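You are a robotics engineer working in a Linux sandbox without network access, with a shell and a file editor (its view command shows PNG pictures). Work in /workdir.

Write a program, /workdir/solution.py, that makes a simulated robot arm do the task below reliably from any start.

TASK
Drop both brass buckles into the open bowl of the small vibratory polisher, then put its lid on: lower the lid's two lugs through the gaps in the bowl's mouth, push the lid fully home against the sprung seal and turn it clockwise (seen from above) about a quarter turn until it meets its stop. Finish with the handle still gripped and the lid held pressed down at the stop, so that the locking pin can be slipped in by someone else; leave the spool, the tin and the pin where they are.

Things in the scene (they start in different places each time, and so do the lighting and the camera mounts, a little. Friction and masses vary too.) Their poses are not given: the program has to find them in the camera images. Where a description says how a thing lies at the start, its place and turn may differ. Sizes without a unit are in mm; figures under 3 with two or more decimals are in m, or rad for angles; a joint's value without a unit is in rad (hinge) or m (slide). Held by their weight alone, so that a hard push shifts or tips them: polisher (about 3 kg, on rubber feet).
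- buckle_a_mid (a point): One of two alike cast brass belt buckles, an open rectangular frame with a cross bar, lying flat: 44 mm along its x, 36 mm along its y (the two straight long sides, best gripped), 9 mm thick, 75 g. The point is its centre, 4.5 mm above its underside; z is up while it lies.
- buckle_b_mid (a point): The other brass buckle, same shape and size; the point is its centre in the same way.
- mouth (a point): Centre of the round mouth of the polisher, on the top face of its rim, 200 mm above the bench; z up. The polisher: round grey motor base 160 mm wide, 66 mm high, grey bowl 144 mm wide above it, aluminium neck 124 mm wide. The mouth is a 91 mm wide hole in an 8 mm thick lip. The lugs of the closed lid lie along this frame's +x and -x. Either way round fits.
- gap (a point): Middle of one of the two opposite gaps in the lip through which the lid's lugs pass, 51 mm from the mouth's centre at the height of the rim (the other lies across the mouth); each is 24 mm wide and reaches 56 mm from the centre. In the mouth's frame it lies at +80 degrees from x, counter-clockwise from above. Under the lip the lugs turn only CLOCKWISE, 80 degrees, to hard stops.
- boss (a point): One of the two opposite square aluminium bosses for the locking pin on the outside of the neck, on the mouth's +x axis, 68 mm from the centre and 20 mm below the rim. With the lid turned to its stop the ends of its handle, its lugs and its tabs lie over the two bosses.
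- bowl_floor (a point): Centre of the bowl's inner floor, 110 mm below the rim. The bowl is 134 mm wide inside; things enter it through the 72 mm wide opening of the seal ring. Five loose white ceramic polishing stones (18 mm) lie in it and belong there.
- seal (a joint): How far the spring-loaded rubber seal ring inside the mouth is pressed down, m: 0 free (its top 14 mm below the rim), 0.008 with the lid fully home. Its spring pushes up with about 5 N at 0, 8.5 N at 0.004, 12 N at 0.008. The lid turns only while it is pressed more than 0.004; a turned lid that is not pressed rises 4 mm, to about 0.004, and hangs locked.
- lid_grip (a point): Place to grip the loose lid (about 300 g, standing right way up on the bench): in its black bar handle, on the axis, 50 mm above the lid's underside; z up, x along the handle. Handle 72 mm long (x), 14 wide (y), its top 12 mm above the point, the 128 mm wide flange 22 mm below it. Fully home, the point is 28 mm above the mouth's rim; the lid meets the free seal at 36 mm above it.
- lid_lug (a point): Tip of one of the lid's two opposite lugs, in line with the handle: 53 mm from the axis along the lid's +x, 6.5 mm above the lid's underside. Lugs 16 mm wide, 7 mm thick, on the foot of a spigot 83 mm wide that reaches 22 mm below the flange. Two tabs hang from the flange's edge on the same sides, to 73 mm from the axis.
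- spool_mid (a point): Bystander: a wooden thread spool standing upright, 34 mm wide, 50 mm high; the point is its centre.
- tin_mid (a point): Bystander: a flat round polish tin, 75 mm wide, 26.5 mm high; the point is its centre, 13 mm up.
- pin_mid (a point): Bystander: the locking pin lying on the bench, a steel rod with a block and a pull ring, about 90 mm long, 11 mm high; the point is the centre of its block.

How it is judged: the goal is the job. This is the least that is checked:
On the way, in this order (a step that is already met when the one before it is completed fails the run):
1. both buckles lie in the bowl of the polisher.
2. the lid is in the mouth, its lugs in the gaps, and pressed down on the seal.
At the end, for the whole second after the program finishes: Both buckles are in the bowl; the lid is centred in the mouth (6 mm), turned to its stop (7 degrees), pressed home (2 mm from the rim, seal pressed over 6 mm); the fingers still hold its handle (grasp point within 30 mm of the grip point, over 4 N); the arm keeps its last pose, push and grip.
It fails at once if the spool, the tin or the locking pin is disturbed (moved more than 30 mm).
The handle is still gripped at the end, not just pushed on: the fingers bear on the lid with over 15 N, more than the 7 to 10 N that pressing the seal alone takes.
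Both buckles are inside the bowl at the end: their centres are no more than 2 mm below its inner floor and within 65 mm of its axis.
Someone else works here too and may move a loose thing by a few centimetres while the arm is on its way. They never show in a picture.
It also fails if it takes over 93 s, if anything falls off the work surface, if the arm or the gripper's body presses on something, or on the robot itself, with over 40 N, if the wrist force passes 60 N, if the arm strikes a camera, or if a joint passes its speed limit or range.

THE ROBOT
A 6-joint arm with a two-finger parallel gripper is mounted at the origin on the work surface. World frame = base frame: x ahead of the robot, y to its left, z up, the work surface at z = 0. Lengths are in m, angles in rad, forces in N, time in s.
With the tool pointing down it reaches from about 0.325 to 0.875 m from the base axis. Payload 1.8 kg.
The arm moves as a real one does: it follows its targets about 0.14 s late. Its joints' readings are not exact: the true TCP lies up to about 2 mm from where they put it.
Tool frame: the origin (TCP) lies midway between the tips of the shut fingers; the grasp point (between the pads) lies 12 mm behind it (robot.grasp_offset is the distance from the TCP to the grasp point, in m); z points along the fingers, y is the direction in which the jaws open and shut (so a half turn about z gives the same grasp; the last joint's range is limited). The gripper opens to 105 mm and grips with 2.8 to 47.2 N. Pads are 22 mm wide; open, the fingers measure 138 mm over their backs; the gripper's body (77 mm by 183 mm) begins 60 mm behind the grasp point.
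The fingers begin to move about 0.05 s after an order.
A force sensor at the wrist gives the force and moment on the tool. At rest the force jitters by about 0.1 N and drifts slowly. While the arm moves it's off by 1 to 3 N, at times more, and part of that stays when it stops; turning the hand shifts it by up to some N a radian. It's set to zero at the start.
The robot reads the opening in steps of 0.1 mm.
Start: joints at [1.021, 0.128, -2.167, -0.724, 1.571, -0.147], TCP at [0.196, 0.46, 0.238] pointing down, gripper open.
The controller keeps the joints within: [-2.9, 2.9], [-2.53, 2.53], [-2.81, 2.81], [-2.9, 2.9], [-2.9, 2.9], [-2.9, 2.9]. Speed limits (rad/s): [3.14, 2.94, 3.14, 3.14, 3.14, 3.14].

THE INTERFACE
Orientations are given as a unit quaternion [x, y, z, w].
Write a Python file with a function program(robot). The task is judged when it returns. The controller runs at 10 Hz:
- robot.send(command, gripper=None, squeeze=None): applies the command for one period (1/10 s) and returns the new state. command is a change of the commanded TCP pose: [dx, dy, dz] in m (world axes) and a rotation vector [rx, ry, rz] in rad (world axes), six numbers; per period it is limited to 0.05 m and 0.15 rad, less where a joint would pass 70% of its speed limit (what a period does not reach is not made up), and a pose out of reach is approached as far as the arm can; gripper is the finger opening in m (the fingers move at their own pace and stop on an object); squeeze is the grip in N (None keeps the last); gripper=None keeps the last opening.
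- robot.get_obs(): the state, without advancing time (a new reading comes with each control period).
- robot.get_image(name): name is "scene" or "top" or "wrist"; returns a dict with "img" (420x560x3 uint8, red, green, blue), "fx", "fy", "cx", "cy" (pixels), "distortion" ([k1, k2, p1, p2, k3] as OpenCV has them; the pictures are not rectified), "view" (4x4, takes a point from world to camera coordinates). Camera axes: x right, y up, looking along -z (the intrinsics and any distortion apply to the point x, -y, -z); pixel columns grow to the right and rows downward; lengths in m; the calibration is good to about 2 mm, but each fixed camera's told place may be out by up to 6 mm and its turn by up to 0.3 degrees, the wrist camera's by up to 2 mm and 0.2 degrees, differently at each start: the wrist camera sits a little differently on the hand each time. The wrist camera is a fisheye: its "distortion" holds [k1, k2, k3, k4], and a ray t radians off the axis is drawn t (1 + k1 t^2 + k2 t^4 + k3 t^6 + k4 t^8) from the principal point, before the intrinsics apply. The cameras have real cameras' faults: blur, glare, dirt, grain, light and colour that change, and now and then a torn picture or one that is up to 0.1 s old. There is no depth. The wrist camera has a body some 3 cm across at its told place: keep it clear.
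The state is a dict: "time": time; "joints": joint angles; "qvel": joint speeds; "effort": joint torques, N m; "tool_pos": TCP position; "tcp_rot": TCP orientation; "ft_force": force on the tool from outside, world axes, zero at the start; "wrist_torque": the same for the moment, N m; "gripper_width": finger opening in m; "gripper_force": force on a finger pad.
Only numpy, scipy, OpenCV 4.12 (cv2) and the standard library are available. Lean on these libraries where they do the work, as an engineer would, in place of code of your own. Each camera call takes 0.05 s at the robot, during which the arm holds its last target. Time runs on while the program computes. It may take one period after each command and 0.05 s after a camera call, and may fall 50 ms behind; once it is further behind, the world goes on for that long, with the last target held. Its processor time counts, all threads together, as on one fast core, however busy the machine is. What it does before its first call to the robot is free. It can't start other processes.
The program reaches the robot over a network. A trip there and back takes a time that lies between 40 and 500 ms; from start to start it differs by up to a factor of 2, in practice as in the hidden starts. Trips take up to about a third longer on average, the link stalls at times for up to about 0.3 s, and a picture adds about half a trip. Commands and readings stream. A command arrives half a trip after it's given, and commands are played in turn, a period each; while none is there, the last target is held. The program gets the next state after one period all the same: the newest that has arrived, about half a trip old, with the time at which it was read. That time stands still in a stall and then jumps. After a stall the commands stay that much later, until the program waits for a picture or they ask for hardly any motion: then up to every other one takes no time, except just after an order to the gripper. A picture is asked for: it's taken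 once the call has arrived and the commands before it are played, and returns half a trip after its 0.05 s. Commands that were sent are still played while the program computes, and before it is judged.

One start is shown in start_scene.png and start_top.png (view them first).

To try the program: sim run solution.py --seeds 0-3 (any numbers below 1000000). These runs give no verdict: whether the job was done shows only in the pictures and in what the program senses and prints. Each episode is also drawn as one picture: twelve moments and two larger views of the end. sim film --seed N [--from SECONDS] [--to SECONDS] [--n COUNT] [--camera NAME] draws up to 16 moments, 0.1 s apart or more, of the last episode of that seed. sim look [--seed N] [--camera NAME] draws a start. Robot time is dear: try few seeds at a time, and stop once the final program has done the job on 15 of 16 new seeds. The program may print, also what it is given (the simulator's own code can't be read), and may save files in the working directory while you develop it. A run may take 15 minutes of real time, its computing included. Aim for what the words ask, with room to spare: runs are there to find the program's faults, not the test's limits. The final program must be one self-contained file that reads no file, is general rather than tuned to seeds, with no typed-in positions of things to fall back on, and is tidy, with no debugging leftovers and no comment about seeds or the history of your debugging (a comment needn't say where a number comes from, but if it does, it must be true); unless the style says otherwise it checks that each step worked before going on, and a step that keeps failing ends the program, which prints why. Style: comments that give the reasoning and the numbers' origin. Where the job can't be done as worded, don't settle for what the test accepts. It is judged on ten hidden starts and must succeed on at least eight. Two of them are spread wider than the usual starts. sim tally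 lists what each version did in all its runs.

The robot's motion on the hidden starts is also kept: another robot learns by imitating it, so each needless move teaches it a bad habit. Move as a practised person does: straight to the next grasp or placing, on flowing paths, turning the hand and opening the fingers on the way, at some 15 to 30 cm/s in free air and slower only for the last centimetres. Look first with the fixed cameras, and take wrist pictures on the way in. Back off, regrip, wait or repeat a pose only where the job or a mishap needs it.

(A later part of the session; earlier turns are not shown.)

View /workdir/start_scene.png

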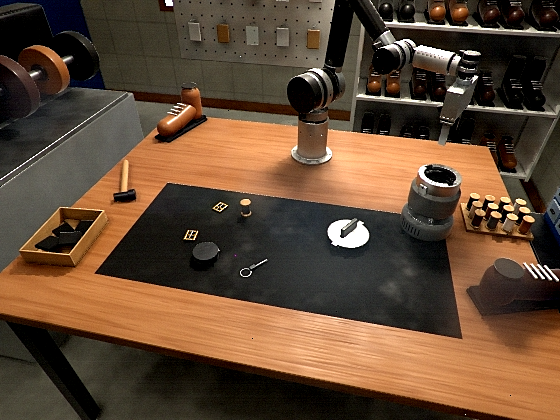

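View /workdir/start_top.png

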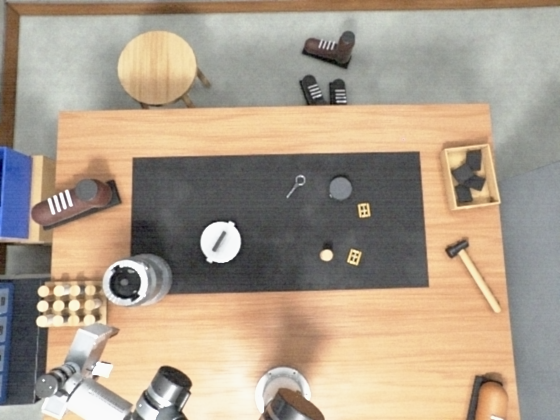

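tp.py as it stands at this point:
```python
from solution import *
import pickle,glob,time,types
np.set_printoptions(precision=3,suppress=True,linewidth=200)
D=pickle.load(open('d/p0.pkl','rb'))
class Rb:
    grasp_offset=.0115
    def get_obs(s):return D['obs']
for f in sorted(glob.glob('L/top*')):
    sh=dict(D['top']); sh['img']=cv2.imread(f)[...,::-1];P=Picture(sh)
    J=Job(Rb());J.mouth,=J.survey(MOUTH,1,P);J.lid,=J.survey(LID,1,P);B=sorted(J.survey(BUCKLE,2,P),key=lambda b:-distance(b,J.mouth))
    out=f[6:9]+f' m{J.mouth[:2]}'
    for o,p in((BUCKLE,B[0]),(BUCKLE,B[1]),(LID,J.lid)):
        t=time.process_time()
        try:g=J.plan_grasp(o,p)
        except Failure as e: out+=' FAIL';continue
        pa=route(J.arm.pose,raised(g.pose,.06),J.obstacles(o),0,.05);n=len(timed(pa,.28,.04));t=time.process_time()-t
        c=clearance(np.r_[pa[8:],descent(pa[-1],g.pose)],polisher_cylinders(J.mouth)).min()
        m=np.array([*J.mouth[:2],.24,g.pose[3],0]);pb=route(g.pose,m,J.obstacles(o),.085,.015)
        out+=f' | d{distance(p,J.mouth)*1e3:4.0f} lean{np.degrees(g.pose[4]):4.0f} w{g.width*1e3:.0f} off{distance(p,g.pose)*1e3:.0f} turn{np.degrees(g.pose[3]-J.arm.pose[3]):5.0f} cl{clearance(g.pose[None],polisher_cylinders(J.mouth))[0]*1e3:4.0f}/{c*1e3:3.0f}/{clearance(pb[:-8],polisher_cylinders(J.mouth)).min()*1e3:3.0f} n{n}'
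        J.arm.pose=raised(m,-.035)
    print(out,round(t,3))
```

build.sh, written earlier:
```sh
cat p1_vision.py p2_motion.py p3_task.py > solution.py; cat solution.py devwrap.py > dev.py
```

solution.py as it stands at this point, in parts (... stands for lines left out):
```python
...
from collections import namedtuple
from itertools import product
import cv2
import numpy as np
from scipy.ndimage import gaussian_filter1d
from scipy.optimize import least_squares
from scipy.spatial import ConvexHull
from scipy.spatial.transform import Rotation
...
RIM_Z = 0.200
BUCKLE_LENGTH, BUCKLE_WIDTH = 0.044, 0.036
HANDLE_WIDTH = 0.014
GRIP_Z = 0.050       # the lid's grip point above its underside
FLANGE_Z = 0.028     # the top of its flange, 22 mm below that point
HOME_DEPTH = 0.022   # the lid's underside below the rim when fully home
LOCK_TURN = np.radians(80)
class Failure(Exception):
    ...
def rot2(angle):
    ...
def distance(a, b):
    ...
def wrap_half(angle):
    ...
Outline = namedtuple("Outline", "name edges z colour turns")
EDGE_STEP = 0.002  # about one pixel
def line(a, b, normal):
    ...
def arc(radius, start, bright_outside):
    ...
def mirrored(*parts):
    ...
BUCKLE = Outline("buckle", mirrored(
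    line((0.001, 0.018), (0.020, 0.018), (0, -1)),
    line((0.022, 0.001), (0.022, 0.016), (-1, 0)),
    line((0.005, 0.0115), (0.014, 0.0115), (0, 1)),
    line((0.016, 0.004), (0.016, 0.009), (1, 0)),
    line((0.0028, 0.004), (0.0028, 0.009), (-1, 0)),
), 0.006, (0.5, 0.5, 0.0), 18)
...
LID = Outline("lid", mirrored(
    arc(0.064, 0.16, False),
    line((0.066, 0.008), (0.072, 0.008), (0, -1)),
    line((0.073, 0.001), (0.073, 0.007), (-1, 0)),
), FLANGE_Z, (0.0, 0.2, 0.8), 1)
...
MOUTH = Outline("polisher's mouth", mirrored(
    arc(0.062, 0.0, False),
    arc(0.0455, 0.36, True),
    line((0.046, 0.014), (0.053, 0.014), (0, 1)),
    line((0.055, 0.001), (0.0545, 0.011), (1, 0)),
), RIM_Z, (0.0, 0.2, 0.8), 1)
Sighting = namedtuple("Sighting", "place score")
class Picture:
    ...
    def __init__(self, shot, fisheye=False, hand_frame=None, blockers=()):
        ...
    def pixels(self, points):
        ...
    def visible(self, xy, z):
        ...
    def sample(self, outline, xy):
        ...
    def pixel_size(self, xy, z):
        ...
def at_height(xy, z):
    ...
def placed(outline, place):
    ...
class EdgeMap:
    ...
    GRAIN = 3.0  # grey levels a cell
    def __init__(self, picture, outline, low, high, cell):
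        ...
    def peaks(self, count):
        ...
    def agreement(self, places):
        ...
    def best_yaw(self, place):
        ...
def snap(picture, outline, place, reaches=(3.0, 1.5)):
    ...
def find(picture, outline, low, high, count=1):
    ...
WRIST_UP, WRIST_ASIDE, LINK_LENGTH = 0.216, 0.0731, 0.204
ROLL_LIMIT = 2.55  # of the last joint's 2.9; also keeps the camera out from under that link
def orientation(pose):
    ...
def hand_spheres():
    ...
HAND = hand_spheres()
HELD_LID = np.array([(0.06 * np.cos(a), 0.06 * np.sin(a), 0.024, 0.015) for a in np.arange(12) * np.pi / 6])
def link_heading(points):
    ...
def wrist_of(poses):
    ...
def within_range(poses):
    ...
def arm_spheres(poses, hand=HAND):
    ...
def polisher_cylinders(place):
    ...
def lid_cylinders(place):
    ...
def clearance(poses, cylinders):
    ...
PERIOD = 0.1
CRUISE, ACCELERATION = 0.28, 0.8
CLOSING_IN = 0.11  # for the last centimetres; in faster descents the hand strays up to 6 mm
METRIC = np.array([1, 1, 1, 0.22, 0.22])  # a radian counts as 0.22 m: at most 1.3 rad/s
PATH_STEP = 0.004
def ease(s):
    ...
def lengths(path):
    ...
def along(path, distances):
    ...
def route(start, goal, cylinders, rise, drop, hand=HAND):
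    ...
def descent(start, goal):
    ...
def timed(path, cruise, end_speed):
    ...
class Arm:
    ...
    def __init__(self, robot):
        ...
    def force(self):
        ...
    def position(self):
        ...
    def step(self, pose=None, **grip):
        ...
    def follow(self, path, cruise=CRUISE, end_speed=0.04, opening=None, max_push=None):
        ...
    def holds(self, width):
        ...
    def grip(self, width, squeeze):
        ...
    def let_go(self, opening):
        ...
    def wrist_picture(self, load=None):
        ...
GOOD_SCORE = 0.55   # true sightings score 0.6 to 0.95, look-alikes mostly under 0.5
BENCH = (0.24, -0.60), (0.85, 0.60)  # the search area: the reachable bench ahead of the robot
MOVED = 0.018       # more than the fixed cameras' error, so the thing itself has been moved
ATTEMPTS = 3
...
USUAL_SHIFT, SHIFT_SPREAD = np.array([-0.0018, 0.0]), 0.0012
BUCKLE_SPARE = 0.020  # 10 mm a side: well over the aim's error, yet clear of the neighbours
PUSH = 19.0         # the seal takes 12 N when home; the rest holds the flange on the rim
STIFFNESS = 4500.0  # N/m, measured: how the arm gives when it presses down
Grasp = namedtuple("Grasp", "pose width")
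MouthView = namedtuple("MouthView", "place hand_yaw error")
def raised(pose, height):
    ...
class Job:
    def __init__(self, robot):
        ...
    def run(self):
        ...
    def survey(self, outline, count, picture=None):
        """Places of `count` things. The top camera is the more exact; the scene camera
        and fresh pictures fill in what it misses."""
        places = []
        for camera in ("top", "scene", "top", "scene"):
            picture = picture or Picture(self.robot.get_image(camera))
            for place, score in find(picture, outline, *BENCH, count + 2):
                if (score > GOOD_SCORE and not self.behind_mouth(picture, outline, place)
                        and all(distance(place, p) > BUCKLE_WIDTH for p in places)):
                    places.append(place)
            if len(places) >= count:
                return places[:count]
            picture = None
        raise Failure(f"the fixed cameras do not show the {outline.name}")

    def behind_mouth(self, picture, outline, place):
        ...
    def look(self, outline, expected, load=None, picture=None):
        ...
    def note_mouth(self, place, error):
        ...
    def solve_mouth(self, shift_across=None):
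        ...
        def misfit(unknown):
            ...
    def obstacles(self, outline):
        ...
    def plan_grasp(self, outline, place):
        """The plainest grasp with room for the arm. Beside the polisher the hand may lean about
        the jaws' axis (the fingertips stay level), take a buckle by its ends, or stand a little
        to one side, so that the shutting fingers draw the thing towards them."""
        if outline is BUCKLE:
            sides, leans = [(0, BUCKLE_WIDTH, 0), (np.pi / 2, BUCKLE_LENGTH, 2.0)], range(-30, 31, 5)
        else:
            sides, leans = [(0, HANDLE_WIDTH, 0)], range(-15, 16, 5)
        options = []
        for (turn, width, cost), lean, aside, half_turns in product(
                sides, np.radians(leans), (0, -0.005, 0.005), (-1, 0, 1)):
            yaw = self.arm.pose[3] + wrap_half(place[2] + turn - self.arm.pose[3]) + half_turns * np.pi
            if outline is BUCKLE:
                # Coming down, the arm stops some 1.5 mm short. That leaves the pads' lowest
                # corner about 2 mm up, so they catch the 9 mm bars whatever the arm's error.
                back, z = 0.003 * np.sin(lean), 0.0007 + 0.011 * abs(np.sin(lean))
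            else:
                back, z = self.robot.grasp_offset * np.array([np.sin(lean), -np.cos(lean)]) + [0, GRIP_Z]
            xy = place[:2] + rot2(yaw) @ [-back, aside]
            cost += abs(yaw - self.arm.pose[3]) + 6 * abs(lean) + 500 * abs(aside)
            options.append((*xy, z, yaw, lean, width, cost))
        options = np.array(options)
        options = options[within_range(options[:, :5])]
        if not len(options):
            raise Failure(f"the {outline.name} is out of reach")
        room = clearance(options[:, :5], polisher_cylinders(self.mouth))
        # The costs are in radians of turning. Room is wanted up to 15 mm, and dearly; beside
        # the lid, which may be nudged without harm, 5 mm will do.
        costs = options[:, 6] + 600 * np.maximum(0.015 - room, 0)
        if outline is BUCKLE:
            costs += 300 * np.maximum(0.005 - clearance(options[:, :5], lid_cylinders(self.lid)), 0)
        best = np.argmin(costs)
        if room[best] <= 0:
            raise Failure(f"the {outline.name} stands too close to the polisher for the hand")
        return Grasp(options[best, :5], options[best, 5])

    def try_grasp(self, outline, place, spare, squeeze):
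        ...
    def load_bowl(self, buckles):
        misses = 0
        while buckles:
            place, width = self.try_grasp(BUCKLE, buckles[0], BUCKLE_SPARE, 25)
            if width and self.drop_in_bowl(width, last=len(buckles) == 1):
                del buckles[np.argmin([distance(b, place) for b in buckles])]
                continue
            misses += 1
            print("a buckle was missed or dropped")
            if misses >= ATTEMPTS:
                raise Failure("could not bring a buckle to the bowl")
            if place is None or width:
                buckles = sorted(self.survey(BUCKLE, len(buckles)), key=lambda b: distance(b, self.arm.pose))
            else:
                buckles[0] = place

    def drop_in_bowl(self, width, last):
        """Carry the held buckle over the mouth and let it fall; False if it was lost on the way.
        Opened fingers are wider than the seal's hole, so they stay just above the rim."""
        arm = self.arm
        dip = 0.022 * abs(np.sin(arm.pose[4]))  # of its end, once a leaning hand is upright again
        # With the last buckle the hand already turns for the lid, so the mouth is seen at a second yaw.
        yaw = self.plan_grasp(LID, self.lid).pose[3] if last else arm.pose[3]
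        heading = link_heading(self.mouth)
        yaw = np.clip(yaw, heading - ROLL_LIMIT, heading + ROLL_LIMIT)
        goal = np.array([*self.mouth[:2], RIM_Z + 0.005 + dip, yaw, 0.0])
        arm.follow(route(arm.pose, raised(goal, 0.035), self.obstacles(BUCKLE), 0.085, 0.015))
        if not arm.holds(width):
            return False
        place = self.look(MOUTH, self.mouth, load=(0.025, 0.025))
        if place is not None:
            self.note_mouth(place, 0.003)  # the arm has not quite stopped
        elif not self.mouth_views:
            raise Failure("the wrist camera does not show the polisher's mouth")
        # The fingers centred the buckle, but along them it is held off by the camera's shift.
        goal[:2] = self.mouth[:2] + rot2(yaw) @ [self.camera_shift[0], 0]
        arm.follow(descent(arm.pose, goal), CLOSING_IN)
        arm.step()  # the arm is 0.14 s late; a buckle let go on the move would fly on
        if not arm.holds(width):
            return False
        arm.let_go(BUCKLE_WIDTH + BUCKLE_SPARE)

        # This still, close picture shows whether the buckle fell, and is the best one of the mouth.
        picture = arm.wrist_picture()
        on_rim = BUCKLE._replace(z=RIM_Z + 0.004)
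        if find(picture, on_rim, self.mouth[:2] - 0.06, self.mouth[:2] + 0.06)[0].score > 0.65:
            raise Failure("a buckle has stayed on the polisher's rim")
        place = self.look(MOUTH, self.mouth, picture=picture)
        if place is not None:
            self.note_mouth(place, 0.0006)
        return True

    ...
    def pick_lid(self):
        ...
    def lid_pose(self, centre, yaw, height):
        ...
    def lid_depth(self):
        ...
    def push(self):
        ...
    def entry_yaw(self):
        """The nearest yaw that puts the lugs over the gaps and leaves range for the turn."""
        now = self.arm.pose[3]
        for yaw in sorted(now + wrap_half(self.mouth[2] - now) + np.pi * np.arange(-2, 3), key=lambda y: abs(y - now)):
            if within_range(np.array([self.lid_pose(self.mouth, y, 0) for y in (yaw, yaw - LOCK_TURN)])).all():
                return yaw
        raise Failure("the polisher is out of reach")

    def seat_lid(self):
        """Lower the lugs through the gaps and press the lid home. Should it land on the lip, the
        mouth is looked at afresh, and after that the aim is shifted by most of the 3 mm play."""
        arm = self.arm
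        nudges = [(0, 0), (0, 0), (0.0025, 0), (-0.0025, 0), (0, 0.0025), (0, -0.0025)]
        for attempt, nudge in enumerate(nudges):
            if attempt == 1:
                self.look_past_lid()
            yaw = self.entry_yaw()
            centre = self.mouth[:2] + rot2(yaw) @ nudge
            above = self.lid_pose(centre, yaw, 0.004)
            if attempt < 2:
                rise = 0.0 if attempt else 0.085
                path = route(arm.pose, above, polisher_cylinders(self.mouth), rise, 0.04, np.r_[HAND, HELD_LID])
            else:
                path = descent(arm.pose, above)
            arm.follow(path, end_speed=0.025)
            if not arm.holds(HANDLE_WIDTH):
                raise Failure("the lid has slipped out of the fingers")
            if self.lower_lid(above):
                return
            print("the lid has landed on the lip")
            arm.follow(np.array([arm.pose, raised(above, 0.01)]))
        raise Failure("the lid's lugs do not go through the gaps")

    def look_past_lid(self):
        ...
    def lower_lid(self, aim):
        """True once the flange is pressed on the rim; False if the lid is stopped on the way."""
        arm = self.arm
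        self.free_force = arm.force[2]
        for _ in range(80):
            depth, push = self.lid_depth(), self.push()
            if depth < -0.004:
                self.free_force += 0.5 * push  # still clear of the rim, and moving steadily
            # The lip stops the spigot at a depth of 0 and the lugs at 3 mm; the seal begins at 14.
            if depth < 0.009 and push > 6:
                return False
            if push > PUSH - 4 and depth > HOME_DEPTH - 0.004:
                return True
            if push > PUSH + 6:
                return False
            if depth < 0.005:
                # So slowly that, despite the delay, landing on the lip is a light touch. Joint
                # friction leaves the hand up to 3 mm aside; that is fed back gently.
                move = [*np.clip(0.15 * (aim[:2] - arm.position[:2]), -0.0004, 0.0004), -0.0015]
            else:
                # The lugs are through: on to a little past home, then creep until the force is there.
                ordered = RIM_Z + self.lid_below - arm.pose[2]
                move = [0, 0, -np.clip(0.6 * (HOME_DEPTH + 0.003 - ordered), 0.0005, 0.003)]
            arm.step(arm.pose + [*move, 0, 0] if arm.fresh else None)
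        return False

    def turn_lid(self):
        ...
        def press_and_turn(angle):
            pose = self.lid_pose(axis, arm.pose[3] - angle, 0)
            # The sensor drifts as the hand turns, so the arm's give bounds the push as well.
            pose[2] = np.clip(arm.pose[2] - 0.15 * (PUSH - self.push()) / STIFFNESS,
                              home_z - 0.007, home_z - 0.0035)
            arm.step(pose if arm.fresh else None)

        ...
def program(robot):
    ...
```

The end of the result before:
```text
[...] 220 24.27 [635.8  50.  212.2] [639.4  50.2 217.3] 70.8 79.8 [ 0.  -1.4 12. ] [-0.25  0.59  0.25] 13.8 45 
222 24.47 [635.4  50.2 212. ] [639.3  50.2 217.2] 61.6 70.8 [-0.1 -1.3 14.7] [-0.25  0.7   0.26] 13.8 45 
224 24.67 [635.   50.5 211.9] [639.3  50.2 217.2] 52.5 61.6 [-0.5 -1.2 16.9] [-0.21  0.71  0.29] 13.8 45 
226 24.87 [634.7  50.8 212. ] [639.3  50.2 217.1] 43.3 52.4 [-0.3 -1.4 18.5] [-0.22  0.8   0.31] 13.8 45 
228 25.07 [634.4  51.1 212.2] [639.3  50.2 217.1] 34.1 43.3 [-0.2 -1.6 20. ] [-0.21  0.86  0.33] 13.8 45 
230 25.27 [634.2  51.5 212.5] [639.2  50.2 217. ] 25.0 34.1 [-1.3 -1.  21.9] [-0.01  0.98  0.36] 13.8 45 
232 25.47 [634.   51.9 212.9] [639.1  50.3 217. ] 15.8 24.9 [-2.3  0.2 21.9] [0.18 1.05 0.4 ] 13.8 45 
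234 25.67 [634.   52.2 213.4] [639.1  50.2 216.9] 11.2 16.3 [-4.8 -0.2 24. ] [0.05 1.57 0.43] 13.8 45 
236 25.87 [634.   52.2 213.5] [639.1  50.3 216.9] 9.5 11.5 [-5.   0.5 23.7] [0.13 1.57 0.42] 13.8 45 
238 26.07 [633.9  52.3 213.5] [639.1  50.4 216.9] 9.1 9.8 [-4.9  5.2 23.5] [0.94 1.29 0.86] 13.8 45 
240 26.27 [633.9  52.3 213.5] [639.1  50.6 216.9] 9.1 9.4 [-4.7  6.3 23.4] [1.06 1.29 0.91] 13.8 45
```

```bash
cd /workdir; python3 - <<'E'
def rep(s,a,b):
    assert s.count(a)==1,a; return s.replace(a,b)
t=open('p3_task.py').read()
t=rep(t,"home_z - 0.0035)","home_z - 0.0025)")
t=rep(t,"stops some 1.5 mm short","stops about 1 mm short")
t=rep(t,'print("the lid has landed on the lip")','print("the lid was stopped short of home")')
t=rep(t,'''        and fresh pictures fill in what it misses."""
        places = []
        for camera in ("top", "scene", "top", "scene"):
''','''        and fresh pictures fill in what it misses. In the end a fainter match will do (brass
        hardly shows on the bare wood), as the wrist camera has to confirm it anyway."""
        places = []
        for least, camera in product((GOOD_SCORE, GOOD_SCORE - 0.1), ("top", "scene")):
''')
t=rep(t,"if (score > GOOD_SCORE and not","if (score > least and not")
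t=rep(t,'''            self.lid_pose''','''            self.lid_pose''') if False else t
t=rep(t,'''        for yaw in sorted(now + wrap_half(self.mouth[2] - now) + np.pi * np.arange(-2, 3), key=lambda y: abs(y - now)):
''','''        for yaw in now + np.array(sorted(wrap_half(self.mouth[2] - now) + np.pi * np.arange(-2, 3), key=abs)):
''')
t=rep(t,'''            place, width = self.try_grasp(BUCKLE''','''            # 25 N a finger is ample for 75 g.
            place, width = self.try_grasp(BUCKLE''')
t=rep(t,'''        if find(picture, on_rim,''','''        # Buckles farther down look too small to match at this height: they score about 0.4.
        if find(picture, on_rim,''')
t=rep(t,'''        self.free_force = arm.force[2]
        for _''','''        self.free_force = arm.force[2]
        for _''')
open('p3_task.py','w').write(t)
E
sh build.sh; awk 'length>120' solution.py; sed -n '/^# -* the job/,$p' solution.py; OMP_NUM_THREADS=1 python3 tp.py | grep -c FAIL
```

```bash
cd /workdir; sim run solution.py --seeds 300-303; sim run solution.py --seeds 304-307
```

```text
# ---------------------------------------------------------------- the job

GOOD_SCORE = 0.55   # true sightings score 0.6 to 0.95, look-alikes mostly under 0.5
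BENCH = (0.24, -0.60), (0.85, 0.60)  # the search area: the reachable bench ahead of the robot
MOVED = 0.018       # more than the fixed cameras' error, so the thing itself has been moved
ATTEMPTS = 3
# The wrist camera shows things shifted along the tool's x and y. Sightings of one mouth at
# different yaws put this at -1.8 mm in x on average, and 1.2 mm either way from start to start.
USUAL_SHIFT, SHIFT_SPREAD = np.array([-0.0018, 0.0]), 0.0012
BUCKLE_SPARE = 0.020  # 10 mm a side: well over the aim's error, yet clear of the neighbours
PUSH = 19.0         # the seal takes 12 N when home; the rest holds the flange on the rim
STIFFNESS = 4500.0  # N/m, measured: how the arm gives when it presses down

Grasp = namedtuple("Grasp", "pose width")
MouthView = namedtuple("MouthView", "place hand_yaw error")


def raised(pose, height):
    return pose + [0, 0, height, 0, 0]


class Job:
    def __init__(self, robot):
        self.robot = robot
        self.arm = Arm(robot)
        self.mouth = self.lid = None
        self.mouth_views = []
        self.camera_shift = USUAL_SHIFT
        self.lid_ahead = 0.0   # the held lid's axis ahead of the TCP, along the handle
        self.lid_below = 0.0   # its underside below the TCP
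        self.free_force = 0.0  # the vertical force reading with the lid hanging free

    def run(self):
        top = Picture(self.robot.get_image("top"))
        self.mouth, = self.survey(MOUTH, 1, top)
        self.lid, = self.survey(LID, 1, top)
        # The buckle nearer the polisher comes second, when the polisher's place is known exactly.
        buckles = sorted(self.survey(BUCKLE, 2, top), key=lambda b: -distance(b, self.mouth))
        self.load_bowl(buckles)
        self.pick_lid()
        self.seat_lid()
        self.turn_lid()

    # ---- looking

    def survey(self, outline, count, picture=None):
        """Places of `count` things. The top camera is the more exact; the scene camera
        and fresh pictures fill in what it misses. In the end a fainter match will do (brass
        hardly shows on the bare wood), as the wrist camera has to confirm it anyway."""
        places = []
        for least, camera in product((GOOD_SCORE, GOOD_SCORE - 0.1), ("top", "scene")):
            picture = picture or Picture(self.robot.get_image(camera))
            for place, score in find(picture, outline, *BENCH, count + 2):
                if (score > least and not self.behind_mouth(picture, outline, place)
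                        and all(distance(place, p) > BUCKLE_WIDTH for p in places)):
                    places.append(place)
            if len(places) >= count:
                return places[:count]
            picture = None
        raise Failure(f"the fixed cameras do not show the {outline.name}")

    def behind_mouth(self, picture, outline, place):
        """Whether a thing seen 'on the bench' is really the rim, or lies inside the bowl."""
        if outline is MOUTH:
            return False
        share = (picture.eye[2] - RIM_Z) / (picture.eye[2] - outline.z)
        return distance(picture.eye[:2] + share * (place[:2] - picture.eye[:2]), self.mouth) < 0.045

    def look(self, outline, expected, load=None, picture=None):
        """The thing's place by the wrist camera, or None. A poor picture is taken again, and
        so is a surprising one: it may have been torn, or old and so out of step with the arm."""
        for attempt in range(ATTEMPTS):
            picture = picture or self.arm.wrist_picture(load)
            found = [s.place for s in find(picture, outline, expected[:2] - 0.07, expected[:2] + 0.07, 2)
                     if s.score > GOOD_SCORE]
            if found:
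                place = min(found, key=lambda p: distance(p, expected))
                if attempt or distance(place, expected) < MOVED:
                    return place
            picture = None
        return None

    def note_mouth(self, place, error):
        """Merge a wrist sighting, good to about `error`, with the earlier ones."""
        if distance(place, self.mouth) > MOVED:
            self.mouth_views = []
        self.mouth_views.append(MouthView(place, self.arm.pose[3], error))
        self.solve_mouth()

    def solve_mouth(self, shift_across=None):
        """The lugs have only 3 mm of play, so the camera's shift matters. It turns with the
        hand while the mouth stays put, which lets both be solved for."""
        views = self.mouth_views

        def misfit(unknown):
            mouth, shift = unknown[:2], unknown[2:]
            rows = [(mouth + rot2(v.hand_yaw) @ shift - v.place[:2]) / v.error for v in views]
            if shift_across is not None:
                rows.append([(shift[1] - shift_across) / 0.0004])
            return np.concatenate(rows + [(shift - USUAL_SHIFT) / SHIFT_SPREAD])

        fit = least_squares(misfit, [*views[-1].place[:2], 0, 0], loss="soft_l1", x_scale=0.001).x
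        yaws = [views[-1].place[2] + wrap_half(v.place[2] - views[-1].place[2]) for v in views]
        self.mouth, self.camera_shift = np.array([*fit[:2], np.median(yaws)]), fit[2:]

    # ---- grasping

    def obstacles(self, outline):
        return polisher_cylinders(self.mouth) + (lid_cylinders(self.lid) if outline is BUCKLE else [])

    def plan_grasp(self, outline, place):
        """The plainest grasp with room for the arm. Beside the polisher the hand may lean about
        the jaws' axis (the fingertips stay level), take a buckle by its ends, or stand a little
        to one side, so that the shutting fingers draw the thing towards them."""
        if outline is BUCKLE:
            sides, leans = [(0, BUCKLE_WIDTH, 0), (np.pi / 2, BUCKLE_LENGTH, 2.0)], range(-30, 31, 5)
        else:
            sides, leans = [(0, HANDLE_WIDTH, 0)], range(-15, 16, 5)
        options = []
        for (turn, width, cost), lean, aside, half_turns in product(
                sides, np.radians(leans), (0, -0.005, 0.005), (-1, 0, 1)):
            yaw = self.arm.pose[3] + wrap_half(place[2] + turn - self.arm.pose[3]) + half_turns * np.pi
            if outline is BUCKLE:
                # Coming down, the arm stops about 1 mm short. That leaves the pads' lowest
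                # corner about 2 mm up, so they catch the 9 mm bars whatever the arm's error.
                back, z = 0.003 * np.sin(lean), 0.0007 + 0.011 * abs(np.sin(lean))
            else:
                back, z = self.robot.grasp_offset * np.array([np.sin(lean), -np.cos(lean)]) + [0, GRIP_Z]
            xy = place[:2] + rot2(yaw) @ [-back, aside]
            cost += abs(yaw - self.arm.pose[3]) + 6 * abs(lean) + 500 * abs(aside)
            options.append((*xy, z, yaw, lean, width, cost))
        options = np.array(options)
        options = options[within_range(options[:, :5])]
        if not len(options):
            raise Failure(f"the {outline.name} is out of reach")
        room = clearance(options[:, :5], polisher_cylinders(self.mouth))
        # The costs are in radians of turning. Room is wanted up to 15 mm, and dearly; beside
        # the lid, which may be nudged without harm, 5 mm will do.
        costs = options[:, 6] + 600 * np.maximum(0.015 - room, 0)
        if outline is BUCKLE:
            costs += 300 * np.maximum(0.005 - clearance(options[:, :5], lid_cylinders(self.lid)), 0)
        best = np.argmin(costs)
        if room[best] <= 0:
            raise Failure(f"the {outline.name} stands too close to the polisher for the hand")
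        return Grasp(options[best, :5], options[best, 5])

    def try_grasp(self, outline, place, spare, squeeze):
        """Fly in, correct the aim from a wrist picture, go down and grip, with the fingers
        opened by `spare` more than the thing is wide. Returns the thing's place (None if it
        is not there) and the width held (None after a miss)."""
        arm = self.arm
        # The picture is taken late, in case the thing is moved, but above the spool and the handle.
        hover = 0.07 if outline is BUCKLE else 0.055
        grasp = self.plan_grasp(outline, place)
        for _ in range(ATTEMPTS):
            above = raised(grasp.pose, hover)
            if np.linalg.norm((above - arm.pose) * METRIC) > MOVED:
                drop = min(0.05, distance(above, arm.pose) / 2)
                arm.follow(route(arm.pose, above, self.obstacles(outline), 0.0, drop), opening=grasp.width + spare)
            place = self.look(outline, place)
            if place is None:
                return None, None
            grasp = self.plan_grasp(outline, place)
            # Small corrections are made on the way down; another kind of grasp needs a new approach.
            if np.abs(grasp.pose[3:] - arm.pose[3:]).max() < 0.5:
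                break
        landed = arm.follow(descent(arm.pose, grasp.pose), CLOSING_IN, opening=grasp.width + spare, max_push=12)
        if landed and arm.grip(grasp.width, squeeze):
            return place, grasp.width
        if landed:
            arm.let_go(grasp.width + spare)
        arm.follow(np.array([arm.pose, raised(grasp.pose, hover)]))
        return place, None

    # ---- the buckles

    def load_bowl(self, buckles):
        misses = 0
        while buckles:
            # 25 N a finger is ample for 75 g.
            place, width = self.try_grasp(BUCKLE, buckles[0], BUCKLE_SPARE, 25)
            if width and self.drop_in_bowl(width, last=len(buckles) == 1):
                del buckles[np.argmin([distance(b, place) for b in buckles])]
                continue
            misses += 1
            print("a buckle was missed or dropped")
            if misses >= ATTEMPTS:
                raise Failure("could not bring a buckle to the bowl")
            if place is None or width:
                buckles = sorted(self.survey(BUCKLE, len(buckles)), key=lambda b: distance(b, self.arm.pose))
            else:
                buckles[0] = place

    def drop_in_bowl(self, width, last):
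        """Carry the held buckle over the mouth and let it fall; False if it was lost on the way.
        Opened fingers are wider than the seal's hole, so they stay just above the rim."""
        arm = self.arm
        dip = 0.022 * abs(np.sin(arm.pose[4]))  # of its end, once a leaning hand is upright again
        # With the last buckle the hand already turns for the lid, so the mouth is seen at a second yaw.
        yaw = self.plan_grasp(LID, self.lid).pose[3] if last else arm.pose[3]
        heading = link_heading(self.mouth)
        yaw = np.clip(yaw, heading - ROLL_LIMIT, heading + ROLL_LIMIT)
        goal = np.array([*self.mouth[:2], RIM_Z + 0.005 + dip, yaw, 0.0])
        arm.follow(route(arm.pose, raised(goal, 0.035), self.obstacles(BUCKLE), 0.085, 0.015))
        if not arm.holds(width):
            return False
        place = self.look(MOUTH, self.mouth, load=(0.025, 0.025))
        if place is not None:
            self.note_mouth(place, 0.003)  # the arm has not quite stopped
        elif not self.mouth_views:
            raise Failure("the wrist camera does not show the polisher's mouth")
        # The fingers centred the buckle, but along them it is held off by the camera's shift.
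        goal[:2] = self.mouth[:2] + rot2(yaw) @ [self.camera_shift[0], 0]
        arm.follow(descent(arm.pose, goal), CLOSING_IN)
        arm.step()  # the arm is 0.14 s late; a buckle let go on the move would fly on
        if not arm.holds(width):
            return False
        arm.let_go(BUCKLE_WIDTH + BUCKLE_SPARE)

        # This still, close picture shows whether the buckle fell, and is the best one of the mouth.
        picture = arm.wrist_picture()
        on_rim = BUCKLE._replace(z=RIM_Z + 0.004)
        # Buckles farther down look too small to match at this height: they score about 0.4.
        if find(picture, on_rim, self.mouth[:2] - 0.06, self.mouth[:2] + 0.06)[0].score > 0.65:
            raise Failure("a buckle has stayed on the polisher's rim")
        place = self.look(MOUTH, self.mouth, picture=picture)
        if place is not None:
            self.note_mouth(place, 0.0006)
        return True

    # ---- the lid

    def pick_lid(self):
        """Grip the handle and find out how the lid sits in the hand."""
        arm = self.arm
        for _ in range(ATTEMPTS):
            # Nearly the full grip: the handle has to take the push and the turn without slipping.
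            place, width = self.try_grasp(LID, self.lid, 0.030, 45)
            self.lid = self.survey(LID, 1)[0] if place is None else place
            if width:
                break
            print("the lid's handle was missed")
        else:
            raise Failure("could not grip the lid")
        # The fingers have squared the lid and centred it across the handle. Where it sits along
        # the handle has to be seen; any offset seen across it is the camera's own shift.
        seen = self.look(LID, self.lid)
        ahead, across = rot2(-arm.pose[3]) @ ((self.lid if seen is None else seen)[:2] - arm.position[:2])
        self.solve_mouth(across if seen is not None and abs(across) < 0.004 else None)
        self.lid_ahead, self.lid_below = ahead - self.camera_shift[0], arm.position[2]

    def lid_pose(self, centre, yaw, height):
        """The hand's pose that puts the lid's underside over `centre`, `height` above the rim."""
        return np.array([*(centre[:2] - rot2(yaw) @ [self.lid_ahead, 0]), RIM_Z + height + self.lid_below,
                         yaw, self.arm.pose[4]])

    def lid_depth(self):
        """How far the lid's underside is below the rim, by the arm's readings."""
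        return RIM_Z + self.lid_below - self.arm.position[2]

    def push(self):
        return self.arm.force[2] - self.free_force

    def entry_yaw(self):
        """The nearest yaw that puts the lugs over the gaps and leaves range for the turn."""
        now = self.arm.pose[3]
        for yaw in now + np.array(sorted(wrap_half(self.mouth[2] - now) + np.pi * np.arange(-2, 3), key=abs)):
            if within_range(np.array([self.lid_pose(self.mouth, y, 0) for y in (yaw, yaw - LOCK_TURN)])).all():
                return yaw
        raise Failure("the polisher is out of reach")

    def seat_lid(self):
        """Lower the lugs through the gaps and press the lid home. Should it land on the lip, the
        mouth is looked at afresh, and after that the aim is shifted by most of the 3 mm play."""
        arm = self.arm
        nudges = [(0, 0), (0, 0), (0.0025, 0), (-0.0025, 0), (0, 0.0025), (0, -0.0025)]
        for attempt, nudge in enumerate(nudges):
            if attempt == 1:
                self.look_past_lid()
            yaw = self.entry_yaw()
            centre = self.mouth[:2] + rot2(yaw) @ nudge
            above = self.lid_pose(centre, yaw, 0.004)
            if attempt < 2:
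                rise = 0.0 if attempt else 0.085
                path = route(arm.pose, above, polisher_cylinders(self.mouth), rise, 0.04, np.r_[HAND, HELD_LID])
            else:
                path = descent(arm.pose, above)
            arm.follow(path, end_speed=0.025)
            if not arm.holds(HANDLE_WIDTH):
                raise Failure("the lid has slipped out of the fingers")
            if self.lower_lid(above):
                return
            print("the lid was stopped short of home")
            arm.follow(np.array([arm.pose, raised(above, 0.01)]))
        raise Failure("the lid's lugs do not go through the gaps")

    def look_past_lid(self):
        """The held lid hides the mouth, so step back from it, keeping the hand's yaw:
        the camera's shift is then the same for both."""
        arm = self.arm
        spots = np.array([self.lid_pose(self.mouth[:2] + rot2(arm.pose[3]) @ offset, arm.pose[3], 0.06)
                          for offset in [(-0.11, 0), (-0.03, 0.12), (-0.03, -0.12)]])
        spot = spots[np.argmax(within_range(spots))]
        arm.follow(route(arm.pose, spot, [], spot[2] - arm.pose[2], 0.0))
        for _ in range(3):  # let the arm come to rest
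            arm.step()
        place = self.look(MOUTH, self.mouth, load=(0.076, 0.066))
        if place is not None:
            self.mouth = place - [*(rot2(arm.pose[3]) @ self.camera_shift), 0]

    def lower_lid(self, aim):
        """True once the flange is pressed on the rim; False if the lid is stopped on the way."""
        arm = self.arm
        self.free_force = arm.force[2]
        for _ in range(80):
            depth, push = self.lid_depth(), self.push()
            if depth < -0.004:
                self.free_force += 0.5 * push  # still clear of the rim, and moving steadily
            # The lip stops the spigot at a depth of 0 and the lugs at 3 mm; the seal begins at 14.
            if depth < 0.009 and push > 6:
                return False
            if push > PUSH - 4 and depth > HOME_DEPTH - 0.004:
                return True
            if push > PUSH + 6:
                return False
            if depth < 0.005:
                # So slowly that, despite the delay, landing on the lip is a light touch. Joint
                # friction leaves the hand up to 3 mm aside; that is fed back gently.
                move = [*np.clip(0.15 * (aim[:2] - arm.position[:2]), -0.0004, 0.0004), -0.0015]
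            else:
                # The lugs are through: on to a little past home, then creep until the force is there.
                ordered = RIM_Z + self.lid_below - arm.pose[2]
                move = [0, 0, -np.clip(0.6 * (HOME_DEPTH + 0.003 - ordered), 0.0005, 0.003)]
            arm.step(arm.pose + [*move, 0, 0] if arm.fresh else None)
        return False

    def turn_lid(self):
        """Turn clockwise under a steady push until the torque shows the stop, and stay there."""
        arm = self.arm
        start_yaw, home_z = arm.pose[3], arm.position[2]
        axis = arm.pose[:2] + rot2(start_yaw) @ [self.lid_ahead, 0]
        rest_torque = arm.state["wrist_torque"][2]
        torques, rate = [], 0.0

        def press_and_turn(angle):
            pose = self.lid_pose(axis, arm.pose[3] - angle, 0)
            # The sensor drifts as the hand turns, so the arm's give bounds the push as well.
            pose[2] = np.clip(arm.pose[2] - 0.15 * (PUSH - self.push()) / STIFFNESS,
                              home_z - 0.007, home_z - 0.0025)
            arm.step(pose if arm.fresh else None)

        for _ in range(100):
            turned = start_yaw - arm.pose[3]
            torques.append(arm.state["wrist_torque"][2] - rest_torque)
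            # Sliding takes about 0.3 N m and rubbing the lip may add 0.25; only the stop adds more.
            # From about 1 N m on, the handle begins to prise the fingers apart.
            at_stop = turned > LOCK_TURN - 0.1 and torques[-1] > np.median(torques) + 0.35
            if at_stop or torques[-1] > 1.1:
                break
            if turned > LOCK_TURN + 0.2:
                raise Failure("the lid turns past the place of its stop")
            # Briskly at first, then creeping up to the stop at 4 degrees a second.
            rate = min(rate + 0.025, np.clip(0.4 * (LOCK_TURN - turned), 0.007, 0.08))
            press_and_turn(rate)
        for _ in range(3):  # the arm and its readings catch up
            press_and_turn(0.0)

        turned = start_yaw - arm.pose[3]
        if turned < LOCK_TURN - 0.1:
            raise Failure(f"the lid has jammed after {np.degrees(turned):.0f} degrees")
        if not arm.holds(HANDLE_WIDTH) or self.push() < 12 or arm.position[2] > home_z + 0.0015:
            raise Failure("the lid is at its stop but is not held pressed home")
        print(f"Lid at its stop after {np.degrees(turned):.0f} degrees, held down with {self.push():.0f} N.")


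def program(robot):
    try:
        Job(robot).run()
    except Failure as failure:
        print(f"Stopped: {failure}.")
0
```

```text
seed 300: ran (33.99 s, 0.3 s of it while the program computed)
  peaks (forces smoothed over 0.04 s; joint_speed as a share of its limit): {'wrist_N': 19.71, 'joint_speed': 0.35}; upsets: ['buckle_a was moved 15 mm at 3.8 s']
  printed:
    Lid at its stop after 81 degrees, held down with 21 N.
seed 301: ran (35.09 s, 0.66 s of it while the program computed)
  peaks (forces smoothed over 0.04 s; joint_speed as a share of its limit): {'wrist_N': 23.88, 'joint_speed': 0.28}; upsets: ['buckle_a was moved 23 mm at 3.6 s']
  printed:
    Lid at its stop after 83 degrees, held down with 24 N.
seed 302: ran (32.07 s, 0.32 s of it while the program computed)
  peaks (forces smoothed over 0.04 s; joint_speed as a share of its limit): {'wrist_N': 19.66, 'joint_speed': 0.32}; upsets: ['buckle_a was moved 35 mm at 3.6 s']
  printed:
    Lid at its stop after 83 degrees, held down with 21 N.
seed 303: ran (29.72 s, 0.57 s of it while the program computed)
  peaks (forces smoothed over 0.04 s; joint_speed as a share of its limit): {'wrist_N': 19.32, 'joint_speed': 0.34}
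  printed:
    Lid at its stop after 80 degrees, held down with 21 N.
seed 300 drawn, picture: /workdir/pics/film_22_300.png
seed 301 drawn, picture: /workdir/pics/film_22_301.png
seed 302 drawn, picture: /workdir/pics/film_22_302.png
seed 303 drawn, picture: /workdir/pics/film_22_303.png
4 run
seed 304: ran (27.97 s, 0.5 s of it while the program computed)
  peaks (forces smoothed over 0.04 s; joint_speed as a share of its limit): {'wrist_N': 17.54, 'joint_speed': 0.25}
  printed:
    Lid at its stop after 83 degrees, held down with 17 N.
seed 305: ran (32.52 s, 0.28 s of it while the program computed)
  peaks (forces smoothed over 0.04 s; joint_speed as a share of its limit): {'wrist_N': 18.0, 'joint_speed': 0.26}; upsets: ['buckle_a was moved 32 mm at 3.1 s']
  printed:
    Lid at its stop after 83 degrees, held down with 19 N.
seed 306: ran (32.33 s, 0.24 s of it while the program computed)
  peaks (forces smoothed over 0.04 s; joint_speed as a share of its limit): {'wrist_N': 16.72, 'joint_speed': 0.3}; upsets: ['buckle_a was moved 31 mm at 2.9 s']
  printed:
    Lid at its stop after 81 degrees, held down with 18 N.
seed 307: ran (26.97 s, 0.62 s of it while the program computed)
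  peaks (forces smoothed over 0.04 s; joint_speed as a share of its limit): {'wrist_N': 20.43, 'joint_speed': 0.4}
  printed:
    Lid at its stop after 80 degrees, held down with 23 N.
seed 304 drawn, picture: /workdir/pics/film_26_304.png
seed 305 drawn, picture: /workdir/pics/film_26_305.png
seed 306 drawn, picture: /workdir/pics/film_26_306.png
seed 307 drawn, picture: /workdir/pics/film_26_307.png
4 run
```

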